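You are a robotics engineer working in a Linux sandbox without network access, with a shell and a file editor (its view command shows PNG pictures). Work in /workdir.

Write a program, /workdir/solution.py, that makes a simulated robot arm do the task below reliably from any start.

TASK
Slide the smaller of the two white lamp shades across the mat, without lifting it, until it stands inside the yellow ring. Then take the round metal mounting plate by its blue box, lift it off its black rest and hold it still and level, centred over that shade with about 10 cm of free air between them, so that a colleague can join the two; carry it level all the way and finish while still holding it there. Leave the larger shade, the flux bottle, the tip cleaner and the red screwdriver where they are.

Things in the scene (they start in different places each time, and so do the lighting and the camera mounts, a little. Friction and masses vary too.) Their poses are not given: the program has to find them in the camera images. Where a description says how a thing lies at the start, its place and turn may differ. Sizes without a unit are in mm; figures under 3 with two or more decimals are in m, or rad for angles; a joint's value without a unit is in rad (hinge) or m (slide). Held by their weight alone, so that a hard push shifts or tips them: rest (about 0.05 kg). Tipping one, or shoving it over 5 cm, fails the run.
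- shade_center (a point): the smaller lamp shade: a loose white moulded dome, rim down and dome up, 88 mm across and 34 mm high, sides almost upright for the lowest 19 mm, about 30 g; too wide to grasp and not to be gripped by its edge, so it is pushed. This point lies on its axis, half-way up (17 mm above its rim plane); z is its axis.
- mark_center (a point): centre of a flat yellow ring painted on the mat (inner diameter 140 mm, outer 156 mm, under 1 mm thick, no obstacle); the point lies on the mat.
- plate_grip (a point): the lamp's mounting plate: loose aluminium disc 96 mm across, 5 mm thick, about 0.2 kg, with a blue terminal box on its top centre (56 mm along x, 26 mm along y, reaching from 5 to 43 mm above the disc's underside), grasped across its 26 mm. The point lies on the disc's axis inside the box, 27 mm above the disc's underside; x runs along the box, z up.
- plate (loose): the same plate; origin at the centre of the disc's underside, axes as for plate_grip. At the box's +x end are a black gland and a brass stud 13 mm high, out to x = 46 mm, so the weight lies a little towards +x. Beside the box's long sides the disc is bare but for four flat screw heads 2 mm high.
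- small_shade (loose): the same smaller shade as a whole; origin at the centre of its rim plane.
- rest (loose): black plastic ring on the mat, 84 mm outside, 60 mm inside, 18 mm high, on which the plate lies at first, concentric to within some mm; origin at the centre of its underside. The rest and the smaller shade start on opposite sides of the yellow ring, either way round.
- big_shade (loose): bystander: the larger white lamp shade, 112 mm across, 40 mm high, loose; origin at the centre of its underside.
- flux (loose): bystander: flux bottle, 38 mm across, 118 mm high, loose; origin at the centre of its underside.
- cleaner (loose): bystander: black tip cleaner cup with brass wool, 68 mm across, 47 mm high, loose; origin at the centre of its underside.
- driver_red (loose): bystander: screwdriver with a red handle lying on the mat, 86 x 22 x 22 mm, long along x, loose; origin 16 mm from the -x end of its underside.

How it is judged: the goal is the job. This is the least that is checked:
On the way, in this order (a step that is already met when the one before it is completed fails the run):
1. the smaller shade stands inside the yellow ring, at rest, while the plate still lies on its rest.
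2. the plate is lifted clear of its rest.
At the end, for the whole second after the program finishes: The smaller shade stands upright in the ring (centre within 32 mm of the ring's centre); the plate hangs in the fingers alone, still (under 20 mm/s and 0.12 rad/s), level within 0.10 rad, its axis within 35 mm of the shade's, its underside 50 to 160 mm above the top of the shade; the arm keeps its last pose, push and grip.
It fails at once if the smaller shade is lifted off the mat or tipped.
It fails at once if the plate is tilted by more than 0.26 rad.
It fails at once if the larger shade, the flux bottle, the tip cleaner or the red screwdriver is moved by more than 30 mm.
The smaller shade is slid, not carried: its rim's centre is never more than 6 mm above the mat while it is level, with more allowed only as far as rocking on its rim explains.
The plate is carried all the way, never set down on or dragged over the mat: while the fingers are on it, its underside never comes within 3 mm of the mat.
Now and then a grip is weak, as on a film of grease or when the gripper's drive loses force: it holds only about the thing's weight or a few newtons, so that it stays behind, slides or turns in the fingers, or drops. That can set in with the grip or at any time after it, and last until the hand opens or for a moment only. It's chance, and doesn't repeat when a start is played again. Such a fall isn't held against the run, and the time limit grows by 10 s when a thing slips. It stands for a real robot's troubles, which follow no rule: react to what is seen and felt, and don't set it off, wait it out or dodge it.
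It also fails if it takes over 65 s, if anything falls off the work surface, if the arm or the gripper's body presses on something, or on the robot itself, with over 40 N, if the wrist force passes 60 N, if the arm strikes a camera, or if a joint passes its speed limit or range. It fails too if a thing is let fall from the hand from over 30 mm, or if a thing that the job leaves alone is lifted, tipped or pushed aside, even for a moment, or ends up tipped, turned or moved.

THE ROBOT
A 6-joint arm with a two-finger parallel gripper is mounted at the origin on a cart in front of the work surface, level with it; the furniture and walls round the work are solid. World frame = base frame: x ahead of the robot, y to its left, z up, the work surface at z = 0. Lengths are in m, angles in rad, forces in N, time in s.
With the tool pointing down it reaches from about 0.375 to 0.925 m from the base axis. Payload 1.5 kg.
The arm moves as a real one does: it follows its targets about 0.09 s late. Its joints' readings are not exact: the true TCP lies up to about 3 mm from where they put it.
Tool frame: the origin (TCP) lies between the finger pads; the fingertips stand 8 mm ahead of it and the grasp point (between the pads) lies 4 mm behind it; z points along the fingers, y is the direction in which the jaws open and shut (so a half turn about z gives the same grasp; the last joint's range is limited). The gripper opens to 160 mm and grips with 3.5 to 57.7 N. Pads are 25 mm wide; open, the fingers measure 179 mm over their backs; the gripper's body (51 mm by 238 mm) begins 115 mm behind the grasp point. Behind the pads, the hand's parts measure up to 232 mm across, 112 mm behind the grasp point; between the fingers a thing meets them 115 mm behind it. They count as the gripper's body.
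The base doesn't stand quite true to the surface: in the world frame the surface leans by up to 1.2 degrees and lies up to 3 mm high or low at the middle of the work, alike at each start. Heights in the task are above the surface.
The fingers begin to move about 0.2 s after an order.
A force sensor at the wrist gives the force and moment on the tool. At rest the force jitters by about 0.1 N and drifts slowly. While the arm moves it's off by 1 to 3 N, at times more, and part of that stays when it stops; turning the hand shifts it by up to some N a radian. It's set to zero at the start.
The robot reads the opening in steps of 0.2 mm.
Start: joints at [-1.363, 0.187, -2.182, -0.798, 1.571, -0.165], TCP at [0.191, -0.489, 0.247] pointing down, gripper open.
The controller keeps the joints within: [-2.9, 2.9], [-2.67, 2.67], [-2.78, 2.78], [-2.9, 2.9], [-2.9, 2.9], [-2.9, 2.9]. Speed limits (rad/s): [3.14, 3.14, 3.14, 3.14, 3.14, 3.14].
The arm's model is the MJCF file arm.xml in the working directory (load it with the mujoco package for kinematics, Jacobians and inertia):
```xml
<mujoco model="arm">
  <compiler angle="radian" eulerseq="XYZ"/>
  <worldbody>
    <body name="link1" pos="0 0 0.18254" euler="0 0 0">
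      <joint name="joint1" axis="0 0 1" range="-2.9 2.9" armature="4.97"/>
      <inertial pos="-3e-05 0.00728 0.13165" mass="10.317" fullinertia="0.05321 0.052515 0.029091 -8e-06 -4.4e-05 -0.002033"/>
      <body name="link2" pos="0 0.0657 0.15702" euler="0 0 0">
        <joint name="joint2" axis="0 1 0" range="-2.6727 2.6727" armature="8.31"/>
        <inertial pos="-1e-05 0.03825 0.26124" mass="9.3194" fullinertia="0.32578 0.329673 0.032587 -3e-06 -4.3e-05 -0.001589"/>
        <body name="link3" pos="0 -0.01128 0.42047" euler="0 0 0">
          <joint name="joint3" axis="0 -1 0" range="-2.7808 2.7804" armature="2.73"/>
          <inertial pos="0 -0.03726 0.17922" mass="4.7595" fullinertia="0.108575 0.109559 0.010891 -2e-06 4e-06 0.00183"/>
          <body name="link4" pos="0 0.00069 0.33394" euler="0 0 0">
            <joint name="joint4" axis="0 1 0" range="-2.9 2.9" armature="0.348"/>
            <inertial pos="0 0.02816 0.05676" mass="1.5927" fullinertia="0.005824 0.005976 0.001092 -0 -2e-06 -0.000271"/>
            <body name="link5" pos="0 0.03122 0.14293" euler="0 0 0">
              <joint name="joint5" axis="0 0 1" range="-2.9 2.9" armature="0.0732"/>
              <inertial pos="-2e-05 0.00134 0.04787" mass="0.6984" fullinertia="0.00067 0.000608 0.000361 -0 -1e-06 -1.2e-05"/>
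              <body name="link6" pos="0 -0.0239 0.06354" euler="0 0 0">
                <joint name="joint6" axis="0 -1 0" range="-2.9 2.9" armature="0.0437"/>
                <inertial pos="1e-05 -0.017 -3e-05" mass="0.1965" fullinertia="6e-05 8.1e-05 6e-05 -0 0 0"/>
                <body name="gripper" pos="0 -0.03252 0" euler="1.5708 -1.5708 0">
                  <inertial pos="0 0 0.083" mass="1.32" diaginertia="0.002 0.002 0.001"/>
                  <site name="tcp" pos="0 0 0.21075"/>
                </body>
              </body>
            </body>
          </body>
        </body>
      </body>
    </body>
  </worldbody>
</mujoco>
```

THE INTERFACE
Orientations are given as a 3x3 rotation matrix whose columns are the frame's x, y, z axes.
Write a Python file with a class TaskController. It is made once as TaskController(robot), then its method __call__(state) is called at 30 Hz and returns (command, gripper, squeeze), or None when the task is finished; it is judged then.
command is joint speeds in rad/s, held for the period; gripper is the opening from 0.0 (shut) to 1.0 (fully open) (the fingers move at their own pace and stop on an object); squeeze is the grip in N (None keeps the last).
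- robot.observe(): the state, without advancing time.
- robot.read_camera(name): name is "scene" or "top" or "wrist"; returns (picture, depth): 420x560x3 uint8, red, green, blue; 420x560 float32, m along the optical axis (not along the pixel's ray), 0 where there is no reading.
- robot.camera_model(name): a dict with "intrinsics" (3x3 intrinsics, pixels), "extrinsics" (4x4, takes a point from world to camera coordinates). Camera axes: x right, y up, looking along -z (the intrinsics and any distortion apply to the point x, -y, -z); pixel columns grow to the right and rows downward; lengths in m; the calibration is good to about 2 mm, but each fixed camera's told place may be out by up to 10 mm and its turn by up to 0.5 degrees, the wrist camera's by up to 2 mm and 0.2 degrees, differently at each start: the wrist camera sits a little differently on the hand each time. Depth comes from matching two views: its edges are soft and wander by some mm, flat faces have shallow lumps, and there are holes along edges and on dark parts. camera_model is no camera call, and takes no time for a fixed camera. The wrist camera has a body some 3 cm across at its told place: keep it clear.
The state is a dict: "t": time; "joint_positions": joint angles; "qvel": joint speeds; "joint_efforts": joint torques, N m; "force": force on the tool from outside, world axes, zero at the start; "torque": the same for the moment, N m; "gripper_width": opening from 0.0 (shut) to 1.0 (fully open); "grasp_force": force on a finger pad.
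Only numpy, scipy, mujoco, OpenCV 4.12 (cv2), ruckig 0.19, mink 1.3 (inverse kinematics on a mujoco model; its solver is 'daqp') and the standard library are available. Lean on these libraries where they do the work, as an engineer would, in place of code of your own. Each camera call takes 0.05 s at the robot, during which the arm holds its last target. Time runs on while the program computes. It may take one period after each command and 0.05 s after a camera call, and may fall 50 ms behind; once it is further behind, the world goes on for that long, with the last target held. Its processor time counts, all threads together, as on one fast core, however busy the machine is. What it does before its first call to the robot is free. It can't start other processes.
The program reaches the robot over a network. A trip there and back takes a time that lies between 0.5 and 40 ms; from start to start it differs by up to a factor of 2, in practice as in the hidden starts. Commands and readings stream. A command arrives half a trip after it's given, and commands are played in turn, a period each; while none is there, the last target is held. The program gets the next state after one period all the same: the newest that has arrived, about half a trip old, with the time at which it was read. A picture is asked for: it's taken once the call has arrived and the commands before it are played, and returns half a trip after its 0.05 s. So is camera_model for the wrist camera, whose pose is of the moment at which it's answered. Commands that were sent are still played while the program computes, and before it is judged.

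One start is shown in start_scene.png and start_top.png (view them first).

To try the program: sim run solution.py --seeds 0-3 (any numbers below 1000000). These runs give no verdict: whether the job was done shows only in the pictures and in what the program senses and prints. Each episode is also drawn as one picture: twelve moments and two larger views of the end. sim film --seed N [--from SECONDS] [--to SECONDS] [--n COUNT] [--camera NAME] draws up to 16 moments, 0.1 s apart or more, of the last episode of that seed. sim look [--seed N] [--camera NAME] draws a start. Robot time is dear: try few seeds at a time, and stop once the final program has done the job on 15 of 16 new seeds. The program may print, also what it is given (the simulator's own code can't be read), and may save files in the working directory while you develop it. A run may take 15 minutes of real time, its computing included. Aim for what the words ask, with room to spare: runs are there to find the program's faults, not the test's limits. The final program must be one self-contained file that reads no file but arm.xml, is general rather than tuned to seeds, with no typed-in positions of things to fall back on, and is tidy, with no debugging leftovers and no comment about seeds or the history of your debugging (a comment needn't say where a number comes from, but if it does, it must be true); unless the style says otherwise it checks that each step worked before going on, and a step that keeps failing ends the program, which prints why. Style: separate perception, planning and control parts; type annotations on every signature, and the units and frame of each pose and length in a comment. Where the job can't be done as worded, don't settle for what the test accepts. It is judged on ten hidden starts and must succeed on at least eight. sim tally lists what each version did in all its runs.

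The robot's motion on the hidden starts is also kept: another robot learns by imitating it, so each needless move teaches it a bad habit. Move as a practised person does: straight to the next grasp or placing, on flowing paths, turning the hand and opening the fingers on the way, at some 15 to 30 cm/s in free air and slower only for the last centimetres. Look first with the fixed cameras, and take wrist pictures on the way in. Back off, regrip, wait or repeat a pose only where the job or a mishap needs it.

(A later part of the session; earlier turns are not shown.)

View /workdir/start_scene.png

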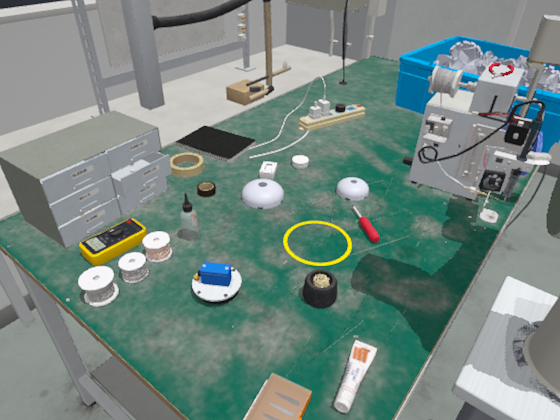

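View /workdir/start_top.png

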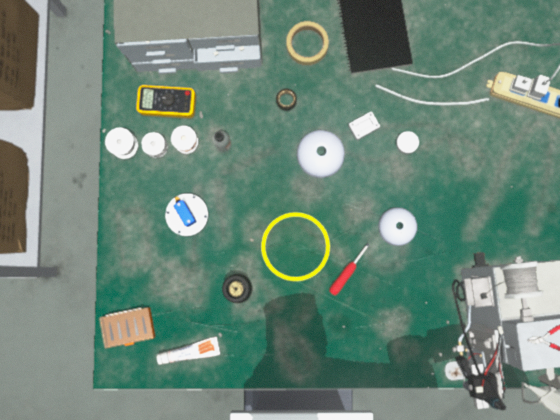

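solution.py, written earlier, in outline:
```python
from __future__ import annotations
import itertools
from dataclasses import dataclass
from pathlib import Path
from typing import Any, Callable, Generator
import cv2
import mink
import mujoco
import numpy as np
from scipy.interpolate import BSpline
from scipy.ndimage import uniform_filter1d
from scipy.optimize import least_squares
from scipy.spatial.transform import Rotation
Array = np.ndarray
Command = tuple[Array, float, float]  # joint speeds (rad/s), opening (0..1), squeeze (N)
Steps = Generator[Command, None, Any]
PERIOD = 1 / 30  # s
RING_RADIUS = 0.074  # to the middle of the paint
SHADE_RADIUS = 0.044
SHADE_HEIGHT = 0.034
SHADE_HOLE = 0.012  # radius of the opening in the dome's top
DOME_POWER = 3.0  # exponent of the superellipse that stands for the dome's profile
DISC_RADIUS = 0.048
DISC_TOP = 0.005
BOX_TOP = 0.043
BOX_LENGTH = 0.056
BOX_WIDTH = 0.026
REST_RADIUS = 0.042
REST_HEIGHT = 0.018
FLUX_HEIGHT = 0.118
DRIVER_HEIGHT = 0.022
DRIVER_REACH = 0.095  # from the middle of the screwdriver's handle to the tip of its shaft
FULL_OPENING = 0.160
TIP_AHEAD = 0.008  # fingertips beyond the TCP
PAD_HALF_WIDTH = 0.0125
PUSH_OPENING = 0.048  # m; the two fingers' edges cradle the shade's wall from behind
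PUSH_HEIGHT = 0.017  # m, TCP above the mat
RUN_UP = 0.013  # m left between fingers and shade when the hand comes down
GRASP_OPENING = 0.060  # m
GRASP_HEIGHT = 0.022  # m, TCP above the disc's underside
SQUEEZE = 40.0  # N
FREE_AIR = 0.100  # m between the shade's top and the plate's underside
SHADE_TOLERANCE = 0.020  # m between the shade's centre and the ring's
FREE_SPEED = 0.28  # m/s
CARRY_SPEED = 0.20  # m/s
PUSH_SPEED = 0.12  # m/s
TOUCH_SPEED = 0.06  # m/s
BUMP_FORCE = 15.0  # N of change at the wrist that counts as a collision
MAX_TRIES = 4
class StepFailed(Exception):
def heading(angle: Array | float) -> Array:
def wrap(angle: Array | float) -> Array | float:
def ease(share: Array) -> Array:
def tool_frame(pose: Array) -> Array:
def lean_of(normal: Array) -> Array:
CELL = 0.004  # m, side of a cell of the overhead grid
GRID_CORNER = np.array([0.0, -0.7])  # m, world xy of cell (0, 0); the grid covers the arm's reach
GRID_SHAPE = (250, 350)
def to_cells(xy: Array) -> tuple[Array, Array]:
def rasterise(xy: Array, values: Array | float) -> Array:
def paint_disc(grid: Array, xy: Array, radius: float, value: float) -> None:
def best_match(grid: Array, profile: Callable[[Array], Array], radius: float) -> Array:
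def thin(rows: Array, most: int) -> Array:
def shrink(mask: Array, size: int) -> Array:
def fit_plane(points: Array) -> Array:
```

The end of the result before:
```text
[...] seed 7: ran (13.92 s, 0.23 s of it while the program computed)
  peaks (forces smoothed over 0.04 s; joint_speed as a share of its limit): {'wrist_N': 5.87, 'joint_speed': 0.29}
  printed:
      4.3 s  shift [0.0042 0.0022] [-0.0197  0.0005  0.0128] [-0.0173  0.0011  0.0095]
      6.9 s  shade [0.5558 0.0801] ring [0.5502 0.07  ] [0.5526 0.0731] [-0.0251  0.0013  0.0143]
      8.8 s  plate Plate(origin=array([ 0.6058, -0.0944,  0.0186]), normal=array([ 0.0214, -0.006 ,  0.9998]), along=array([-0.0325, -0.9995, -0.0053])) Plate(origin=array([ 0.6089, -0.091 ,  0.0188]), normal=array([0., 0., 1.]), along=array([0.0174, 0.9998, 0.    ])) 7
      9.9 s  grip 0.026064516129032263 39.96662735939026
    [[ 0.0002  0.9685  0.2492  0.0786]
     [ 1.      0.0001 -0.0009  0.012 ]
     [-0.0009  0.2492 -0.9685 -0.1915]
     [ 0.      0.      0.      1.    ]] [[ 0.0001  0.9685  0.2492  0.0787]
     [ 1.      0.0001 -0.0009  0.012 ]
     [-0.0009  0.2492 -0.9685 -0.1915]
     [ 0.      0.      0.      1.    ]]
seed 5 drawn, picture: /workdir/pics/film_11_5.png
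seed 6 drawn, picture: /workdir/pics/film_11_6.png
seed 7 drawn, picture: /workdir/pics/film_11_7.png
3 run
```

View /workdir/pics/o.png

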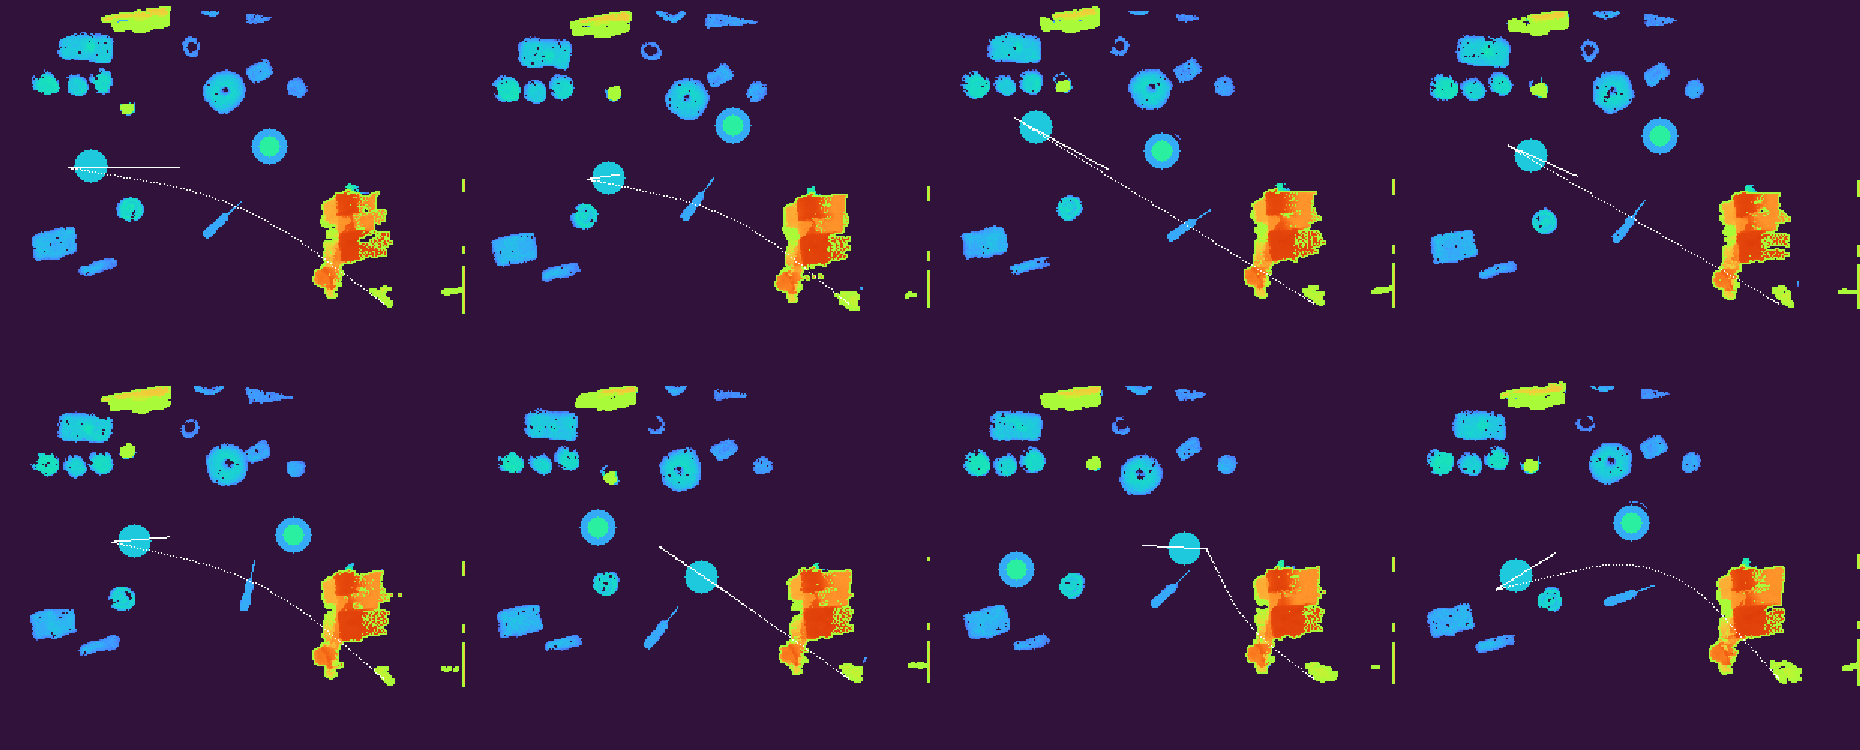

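```bash
cd /workdir; cat > lg.py <<'E'
import pickle,sys,numpy as np,cv2
from solution import *
np.set_printoptions(precision=4,suppress=True,linewidth=190)
arm=Arm()
def load(s): return pickle.load(open(f'data/r{s}.pkl','rb'))
def view(d,i,age=PICTURE_AGE):
    n,im,dep,st=d['pics'][i];tool=arm.frame_at(st['joint_positions']-age*st['qvel'])
    return View(im,dep,d['K'][n],tool@d['mount'] if n=='wrist' else d['F'][n]),tool
def trace(d,t0=0,t1=99,k=3):
    for st,c,pose,q in d['log'][::k]:
        if t0<=st['t']<=t1:
            p=arm.frame_at(st['joint_positions'])[:3,3];v=(arm.frame_at(st['joint_positions']+.01*st['qvel'])[:3,3]-p)*100
            print(f"{st['t']:.2f}",p,f"v{np.linalg.norm(v):.2f} e{np.linalg.norm(p-pose[:3]):.4f} yaw{pose[3]:.2f}",st['force'].round(1),st['torque'].round(3),f"{st['gripper_width']*160:.1f} {st['grasp_force']:.1f}")
def sheet(seeds):
    rows=[[p[1][...,::-1] for p in load(s)['pics'] if p[0]=='wrist'][:4] for s in seeds]
    cv2.imwrite('pics/w.png',np.vstack([np.hstack(r) for r in rows]))
E
python -c "
from lg import *
sheet([5,6,7]);trace(load(5),k=4)
for s in (5,6,7):
  d=load(s)
  for i,p in enumerate(d['pics']):
    if p[0]!='wrist':continue
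    o=[]
    for a in (0,.05):
      v,tool=view(d,i,a);o.append((round(float(plane_z(v.mat,tool[:2,3])+.02*tool[0,3]),4),find_ring(v)))
    pl=find_plate(v)
    print(s,i,v.mat,o,pl and (tool[:3,:3].T@(pl.origin-tool[:3,3]),tool[:3,:3].T@pl.normal,tool[:3,:3].T@pl.along))
d=load(7)
for i in (2,3):
  v,_=view(d,i);c=find_shade(v);r=np.linalg.norm(v.points[...,:2]-c,axis=2)
  print(c,[(a,round(1000*float(np.median(v.height[(abs(r-a/1000)<.001)&v.valid])),1)) for a in range(2,52,2)])
"
```

View /workdir/pics/w.png

View /workdir/pics/film_11_5.png

```text
0.00 [ 0.1899 -0.4834  0.2417] v0.00 e0.0004 yaw-1.20 [0. 0. 0.] [-0.006 -0.002 -0.001] 160.0 0.0
0.44 [ 0.1898 -0.4832  0.242 ] v0.01 e0.0053 yaw-1.20 [-0.1  0.4 -0.4] [ 0.028 -0.001 -0.001] 160.0 0.0
0.57 [ 0.1903 -0.4852  0.249 ] v0.09 e0.0129 yaw-1.20 [-0.  -0.6 -0.9] [-0.01   0.002 -0.002] 160.0 0.0
0.71 [ 0.1904 -0.4859  0.2644] v0.15 e0.0252 yaw-1.20 [ 0.6 -0.5 -1.2] [-0.001 -0.013 -0.002] 160.0 0.0
0.84 [ 0.1903 -0.4855  0.2922] v0.26 e0.0333 yaw-1.20 [ 0.7  0.4 -2.1] [-0.004  0.002 -0.008] 160.0 0.0
0.97 [ 0.1906 -0.4863  0.33  ] v0.29 e0.0286 yaw-1.20 [-0.9  1.4  1. ] [ 0.014 -0.021 -0.01 ] 160.0 0.0
1.11 [ 0.1935 -0.4828  0.3638] v0.22 e0.0287 yaw-1.22 [-2.  -1.6  2.3] [-0.085  0.077  0.003] 160.0 0.0
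1.24 [ 0.2052 -0.4655  0.3854] v0.25 e0.0370 yaw-1.25 [-2.2 -0.6  0.8] [-0.08   0.068 -0.014] 144.5 0.0
1.38 [ 0.2251 -0.4385  0.3985] v0.28 e0.0391 yaw-1.30 [ 0.8 -1.1  0.6] [-0.007 -0.009 -0.014] 118.0 0.0
1.51 [ 0.2464 -0.4083  0.4019] v0.28 e0.0387 yaw-1.36 [ 0.2 -0.8  0.9] [ 0.043 -0.002 -0.   ] 90.9 0.0
1.64 [ 0.2673 -0.3785  0.3996] v0.27 e0.0387 yaw-1.43 [ 0.7  1.2 -0.2] [ 0.047 -0.008 -0.01 ] 63.8 0.0
1.77 [ 0.2875 -0.3503  0.3916] v0.27 e0.0390 yaw-1.50 [-0.3 -0.7  0.9] [ 0.052 -0.004  0.009] 49.1 0.0
1.91 [ 0.3066 -0.3237  0.3784] v0.26 e0.0391 yaw-1.58 [1.  0.1 0.4] [ 0.041 -0.025 -0.011] 48.1 0.0
2.04 [ 0.3245 -0.2988  0.3616] v0.26 e0.0395 yaw-1.66 [ 1.6 -0.   1.6] [ 0.046 -0.021 -0.02 ] 48.1 0.0
2.17 [ 0.3412 -0.2759  0.3415] v0.26 e0.0399 yaw-1.74 [1.1 0.1 0.1] [ 0.051 -0.039 -0.01 ] 48.1 0.0
2.31 [ 0.357  -0.2545  0.3189] v0.26 e0.0401 yaw-1.82 [-0.  -1.5  0.3] [ 0.026 -0.013 -0.021] 48.1 0.0
2.44 [ 0.372  -0.2344  0.2944] v0.26 e0.0404 yaw-1.89 [ 0.1 -1.3  0.5] [ 0.028 -0.011 -0.017] 48.1 0.0
2.58 [ 0.3862 -0.2156  0.2683] v0.26 e0.0409 yaw-1.96 [ 1.6 -1.   0.7] [ 0.03  -0.025 -0.019] 48.1 0.0
2.71 [ 0.3995 -0.1982  0.2404] v0.27 e0.0414 yaw-2.03 [1.1 0.6 0.5] [ 0.03  -0.013 -0.023] 48.1 0.0
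2.84 [ 0.4117 -0.1826  0.2104] v0.27 e0.0420 yaw-2.08 [ 0.8 -0.9 -0.1] [ 0.042 -0.032 -0.01 ] 48.1 0.0
2.98 [ 0.4222 -0.1694  0.1779] v0.28 e0.0424 yaw-2.12 [ 1.9 -0.7  0.7] [ 0.04  -0.046 -0.012] 48.1 0.0
3.17 [ 0.4267 -0.1546  0.1282] v0.09 e0.0264 yaw-2.15 [-2.3 -1.2 -7. ] [ 0.079  0.325 -0.018] 48.1 0.0
3.31 [ 0.438  -0.1545  0.1102] v0.30 e0.0405 yaw-2.16 [ 0.2 -1.7  3. ] [-0.08  -0.023 -0.021] 48.1 0.0
3.44 [ 0.4345 -0.1491  0.0746] v0.21 e0.0254 yaw-2.16 [-0.3 -0.2 -1.3] [ 0.033 -0.019 -0.012] 48.1 0.0
3.58 [ 0.4334 -0.1483  0.0522] v0.14 e0.0196 yaw-2.16 [ 1.2 -0.7 -0.4] [-0.004 -0.044 -0.012] 48.1 0.0
3.71 [ 0.4336 -0.1482  0.0358] v0.11 e0.0152 yaw-2.16 [ 1.1 -0.3 -0.6] [-0.032 -0.017 -0.011] 48.1 0.0
3.84 [ 0.4358 -0.1441  0.0248] v0.08 e0.0119 yaw-2.16 [ 0.4 -1.1 -1.5] [-0.031 -0.008 -0.021] 48.1 0.0
3.98 [ 0.4411 -0.1362  0.0237] v0.07 e0.0112 yaw-2.16 [ 1.3 -0.1  0.3] [ 0.026 -0.03  -0.018] 48.1 0.0
4.11 [ 0.446  -0.1283  0.0242] v0.08 e0.0132 yaw-2.16 [-0.  -0.3 -0. ] [-0.018  0.016 -0.022] 48.1 0.0
4.24 [ 0.4523 -0.118   0.0239] v0.11 e0.0157 yaw-2.16 [ 1.6 -0.4  0.2] [-0.021  0.008 -0.014] 48.1 0.0
4.38 [ 0.4608 -0.1047  0.0236] v0.13 e0.0157 yaw-2.16 [ 1.7 -1.1  0.3] [-0.024 -0.012 -0.023] 48.1 0.0
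4.51 [ 0.4696 -0.091   0.0233] v0.12 e0.0153 yaw-2.16 [0.  0.1 0. ] [-0.    -0.012 -0.015] 48.1 0.0
4.64 [ 0.4785 -0.0775  0.0231] v0.12 e0.0151 yaw-2.16 [ 1.3  0.4 -0.3] [-0.013 -0.008 -0.008] 48.1 0.1
4.78 [ 0.4874 -0.0641  0.0229] v0.12 e0.0150 yaw-2.16 [-0.4 -0.3  0.1] [-0.013 -0.019 -0.017] 48.1 0.1
4.91 [ 0.4962 -0.0507  0.0228] v0.12 e0.0149 yaw-2.16 [ 0.3  0.7 -0.9] [ 0.003 -0.01  -0.002] 48.1 0.1
5.04 [ 0.5052 -0.0372  0.0226] v0.12 e0.0147 yaw-2.16 [ 1.2  0.7 -0.6] [ 0.002 -0.004 -0.   ] 48.1 0.0
5.17 [ 0.5141 -0.0238  0.0225] v0.12 e0.0145 yaw-2.16 [ 1.2 -0.5  0.6] [-0.014 -0.014 -0.004] 48.1 0.0
5.31 [ 0.523  -0.0103  0.0224] v0.12 e0.0144 yaw-2.16 [ 1.4 -0.7 -0.5] [-0.009 -0.029 -0.015] 48.1 0.0
5.44 [0.5319 0.0032 0.0223] v0.12 e0.0127 yaw-2.16 [ 0.4 -0.2 -1.1] [-0.01   0.003 -0.018] 48.1 0.0
5.58 [0.5404 0.0152 0.0228] v0.09 e0.0074 yaw-2.16 [ 1.9  0.4 -0.5] [ 0.042 -0.05  -0.016] 48.1 0.0
5.71 [0.5441 0.0206 0.023 ] v0.01 e0.0075 yaw-2.16 [1.2 0.  0.4] [ 0.019 -0.056 -0.024] 48.1 0.0
5.98 [0.5438 0.0209 0.0223] v0.00 e0.0066 yaw-2.16 [ 0.8 -0.3  0.2] [-0.003 -0.039 -0.008] 48.1 0.0
6.12 [0.5432 0.0209 0.0226] v0.02 e0.0098 yaw-2.16 [ 0.8  0.  -1.4] [ 0.013 -0.022 -0.018] 48.1 0.0
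6.25 [0.5415 0.0197 0.0315] v0.12 e0.0211 yaw-2.16 [ 0.5  0.1 -1.6] [ 0.03  -0.022 -0.002] 58.2 0.0
6.38 [0.5389 0.0172 0.0534] v0.21 e0.0299 yaw-2.12 [ 0.2  0.4 -1.8] [ 0.003  0.    -0.008] 59.8 0.0
6.52 [0.5389 0.017  0.0863] v0.27 e0.0294 yaw-2.01 [ 1.6 -0.5 -0.8] [ 0.035 -0.057 -0.024] 60.0 0.0
6.65 [0.5389 0.0181 0.12  ] v0.24 e0.0252 yaw-1.88 [2.1 0.7 1.3] [-0.006 -0.031 -0.026] 60.0 0.0
6.78 [0.539  0.0214 0.1495] v0.21 e0.0225 yaw-1.73 [-0.7 -0.8 -0.4] [-0.009  0.012 -0.021] 60.0 0.0
6.92 [0.539  0.0273 0.1756] v0.20 e0.0197 yaw-1.58 [ 0.4 -0.5 -0.5] [-0.03   0.    -0.018] 60.0 0.0
7.05 [0.5408 0.038  0.1972] v0.16 e0.0177 yaw-1.45 [ 0.6 -0.2  1.5] [-0.011  0.02  -0.008] 60.0 0.0
7.18 [0.5432 0.0543 0.2038] v0.14 e0.0269 yaw-1.30 [-0.8  0.2  2.2] [-0.017 -0.018 -0.01 ] 60.0 0.0
7.32 [0.5441 0.0741 0.193 ] v0.19 e0.0287 yaw-1.14 [-0.3  0.   1.1] [ 0.007  0.023 -0.013] 60.0 0.0
7.45 [0.5476 0.0949 0.1782] v0.19 e0.0280 yaw-0.98 [-0.1 -1.3 -0. ] [ 0.003  0.056 -0.006] 60.0 0.0
7.58 [0.5549 0.1157 0.1645] v0.20 e0.0289 yaw-0.83 [-0.3 -1.5 -0.2] [-0.012  0.045 -0.002] 60.0 0.0
7.72 [0.565  0.1366 0.1499] v0.21 e0.0309 yaw-0.70 [ 0.2 -0.2  0.1] [0.001 0.061 0.006] 60.0 0.0
7.92 [0.5799 0.1639 0.1264] v0.07 e0.0236 yaw-0.60 [-0.1  0.9 -3.1] [0.127 0.147 0.008] 60.0 0.0
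8.05 [0.5925 0.1763 0.1143] v0.23 e0.0326 yaw-0.55 [2.  1.9 1.4] [0.135 0.003 0.017] 60.0 0.0
8.18 [0.596  0.1811 0.0859] v0.20 e0.0231 yaw-0.55 [ 1.   0.1 -1.3] [ 0.027 -0.002  0.008] 60.0 0.0
8.32 [0.5955 0.1809 0.0655] v0.11 e0.0161 yaw-0.55 [ 0.3 -0.4 -0.4] [ 0.008  0.019 -0.   ] 60.0 0.0
8.45 [0.5967 0.1811 0.0532] v0.08 e0.0122 yaw-0.55 [ 0.3  0.1 -0.7] [0.    0.021 0.004] 60.0 0.0
8.58 [0.5974 0.1814 0.0456] v0.04 e0.0077 yaw-0.55 [ 0.4  0.2 -0.6] [-0.009  0.032  0.007] 60.0 0.0
8.72 [0.598  0.182  0.0443] v0.01 e0.0074 yaw-0.55 [ 0.4 -0.5 -0.1] [0.    0.037 0.001] 60.0 0.0
8.85 [0.5984 0.1823 0.0447] v0.00 e0.0080 yaw-0.55 [-0.3 -0.6  0.1] [-0.005  0.059  0.014] 44.5 0.0
9.06 [0.5986 0.1822 0.0449] v0.00 e0.0079 yaw-0.55 [-0.1 -0.6  0.4] [-0.17   0.092  0.022] 25.9 39.7
9.19 [0.5986 0.1822 0.0449] v0.01 e0.0070 yaw-0.55 [ 0.7 -0.5  0.6] [-0.151 -0.074  0.032] 25.9 39.7
9.32 [0.5964 0.1822 0.0483] v0.08 e0.0122 yaw-0.55 [ 0.1  0.6 -3. ] [0.017 0.087 0.005] 25.9 39.7
9.46 [0.5977 0.1824 0.0635] v0.13 e0.0182 yaw-0.55 [-0.3  0.4 -3. ] [-0.     0.021  0.008] 25.9 39.7
9.59 [0.597  0.1822 0.0848] v0.19 e0.0231 yaw-0.55 [-0.9 -0.8 -1.8] [0.008 0.051 0.002] 25.9 39.7
9.72 [0.5969 0.1792 0.1122] v0.21 e0.0225 yaw-0.55 [ 1.6  0.6 -1.8] [0.055 0.032 0.004] 25.9 39.7
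9.86 [0.5962 0.1691 0.1364] v0.18 e0.0250 yaw-0.55 [ 0.3  0.6 -0.1] [0.083 0.028 0.002] 25.9 39.7
9.99 [0.5925 0.1492 0.1469] v0.20 e0.0297 yaw-0.55 [ 0.3  0.6 -1. ] [0.085 0.015 0.015] 25.9 39.7
10.12 [0.5856 0.122  0.15  ] v0.21 e0.0273 yaw-0.55 [-0.2 -0.1 -2. ] [-0.058  0.082  0.006] 25.9 39.7
10.26 [0.5819 0.096  0.1573] v0.20 e0.0246 yaw-0.55 [-0.2 -1.6 -2.2] [-0.016  0.038  0.007] 25.9 39.7
10.39 [0.5778 0.0724 0.1614] v0.15 e0.0146 yaw-0.55 [-0.6 -1.7 -1.5] [-0.129  0.053  0.004] 25.9 39.7
10.53 [0.5754 0.0595 0.1616] v0.05 e0.0073 yaw-0.55 [-0.9 -1.3 -1.9] [-0.127  0.074  0.015] 25.9 39.7
10.72 [0.5754 0.0575 0.1617] v0.00 e0.0071 yaw-0.55 [ 0.2 -0.2 -1.9] [ 0.015  0.024 -0.009] 25.9 39.7
10.86 [0.5754 0.0574 0.1617] v0.00 e0.0071 yaw-0.55 [-0.2 -0.1 -2. ] [0.021 0.052 0.015] 25.9 39.7
10.99 [0.5755 0.0574 0.1618] v0.00 e0.0072 yaw-0.55 [-0.2 -0.4 -1.8] [0.003 0.049 0.005] 25.9 39.7
11.12 [0.5755 0.0574 0.1618] v0.00 e0.0072 yaw-0.55 [-0.1 -0.4 -2. ] [-0.013  0.043  0.005] 25.9 39.7
5 2 [-0.0171 -0.002   0.0116] [(-0.001, None), (0.0131, None)] None
5 3 [-0.024   0.0016  0.0132] [(0.0109, array([0.5629, 0.0609])), (0.0111, array([0.5631, 0.0609]))] None
5 4 [-0.022  -0.0019  0.0136] [(0.0057, array([0.5741, 0.0679])), (0.0122, array([0.5666, 0.0601]))] (array([-0.0089, -0.0338,  0.1224]), array([ 0.024 , -0.0234, -0.9994]), array([ 0.9825, -0.1843,  0.0279]))
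5 5 [-0.023  -0.0001  0.0129] [(0.0111, array([0.5652, 0.0596])), (0.0111, array([0.5652, 0.0596]))] (array([-0.0052,  0.0023,  0.0272]), array([ 0.0327, -0.0175, -0.9993]), array([ 0.9995, -0.0047,  0.0328]))
5 6 [-0.0229  0.0002  0.0137] [(0.0121, array([0.565 , 0.0599])), (0.0121, array([0.5649, 0.0598]))] (array([-0.0047,  0.0022,  0.0272]), array([ 0.0291, -0.0167, -0.9994]), array([ 0.9996, -0.0045,  0.0292]))
5 7 [-0.0227  0.0002  0.0137] [(0.0122, array([0.565 , 0.0601])), (0.0122, array([0.565 , 0.0601]))] (array([-0.0047,  0.0022,  0.0272]), array([ 0.0278, -0.0164, -0.9995]), array([ 0.9996, -0.0045,  0.0279]))
6 2 [-0.0154 -0.0013  0.0079] [(-0.0031, array([0.5467, 0.0253])), (0.0106, array([0.5462, 0.0208]))] None
6 3 [-0.0224  0.0023  0.0135] [(0.0121, array([0.5422, 0.0203])), (0.0121, array([0.5422, 0.0203]))] None
6 4 [-0.0193  0.0006  0.0126] [(0.0024, array([0.5447, 0.0299])), (0.0131, array([0.5443, 0.0208]))] (array([-0.0252, -0.01  ,  0.136 ]), array([ 0.0249, -0.032 , -0.9992]), array([0.9997, 0.0081, 0.0246]))
6 5 [-0.024   0.0005  0.0137] [(0.0118, None), (0.0119, None)] (array([-0.0022,  0.0025,  0.0273]), array([ 0.0258, -0.0242, -0.9994]), array([ 0.9997, -0.0026,  0.0259]))
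6 6 [-0.0228  0.002   0.0138] [(0.0121, array([0.542 , 0.0188])), (0.0122, array([0.5419, 0.0191]))] (array([-0.0018,  0.0024,  0.0273]), array([ 0.0235, -0.0239, -0.9994]), array([ 0.9996, -0.0146,  0.0239]))
6 7 [-0.0229  0.0022  0.0139] [(0.0124, array([0.542 , 0.0194])), (0.0124, array([0.5419, 0.0194]))] (array([-0.0018,  0.0025,  0.0274]), array([ 0.0225, -0.0249, -0.9994]), array([ 0.9997, -0.0026,  0.0225]))
7 2 [-0.0197  0.0005  0.0128] [(0.0012, array([0.5482, 0.0801])), (0.0131, array([0.5516, 0.0719]))] None
7 3 [-0.0251  0.0013  0.0143] [(0.0117, array([0.55  , 0.0702])), (0.0118, array([0.5502, 0.07  ]))] None
7 4 [-0.0226  0.0037  0.0143] [(0.0061, array([0.5587, 0.0612])), (0.0126, array([0.5506, 0.0702]))] (array([ 0.0441, -0.0191,  0.1192]), array([ 0.0091, -0.0315, -0.9995]), array([0.9973, 0.0729, 0.0068]))
7 5 [-0.0234  0.0041  0.0147] [(0.012, None), (0.0122, None)] (array([0.0009, 0.0016, 0.0266]), array([ 0.0061, -0.032 , -0.9995]), array([-1.    ,  0.0012, -0.0061]))
7 6 [-0.0246  0.0029  0.0148] [(0.0125, array([0.55  , 0.0708])), (0.0124, array([0.5499, 0.071 ]))] (array([ 0.1689, -0.0551,  0.1447]), array([ 0.0034, -0.0352, -0.9994]), array([-1.    ,  0.0054, -0.0036]))
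7 7 [-0.0243  0.003   0.0147] [(0.0126, array([0.5501, 0.0706])), (0.0125, array([0.5501, 0.0707]))] (array([ 0.1686, -0.0553,  0.1451]), array([ 0.004 , -0.038 , -0.9993]), array([-1.    , -0.008 , -0.0037]))
[0.4618 0.2193] [(2, 0.0), (4, 0.5), (6, 1.0), (8, 280.3), (10, 279.1), (12, 278.4), (14, 278.3), (16, 278.1), (18, 278.0), (20, 277.6), (22, 277.6), (24, 274.6), (26, 273.2), (28, 264.8), (30, 245.7), (32, 255.9), (34, 267.3), (36, 271.3), (38, 258.6), (40, 257.6), (42, 252.7), (44, 256.1), (46, 259.3), (48, 260.3), (50, 259.1)]
[0.5558 0.0801] [(2, -0.1), (4, 0.1), (6, 0.2), (8, 11.7), (10, 32.4), (12, 33.6), (14, 33.5), (16, 33.1), (18, 33.1), (20, 158.3), (22, 157.1), (24, 156.2), (26, 155.2), (28, 154.7), (30, 153.5), (32, 153.6), (34, 151.6), (36, 144.6), (38, 141.1), (40, 135.3), (42, 119.8), (44, 119.7), (46, 126.9), (48, 122.4), (50, 111.8)]
```

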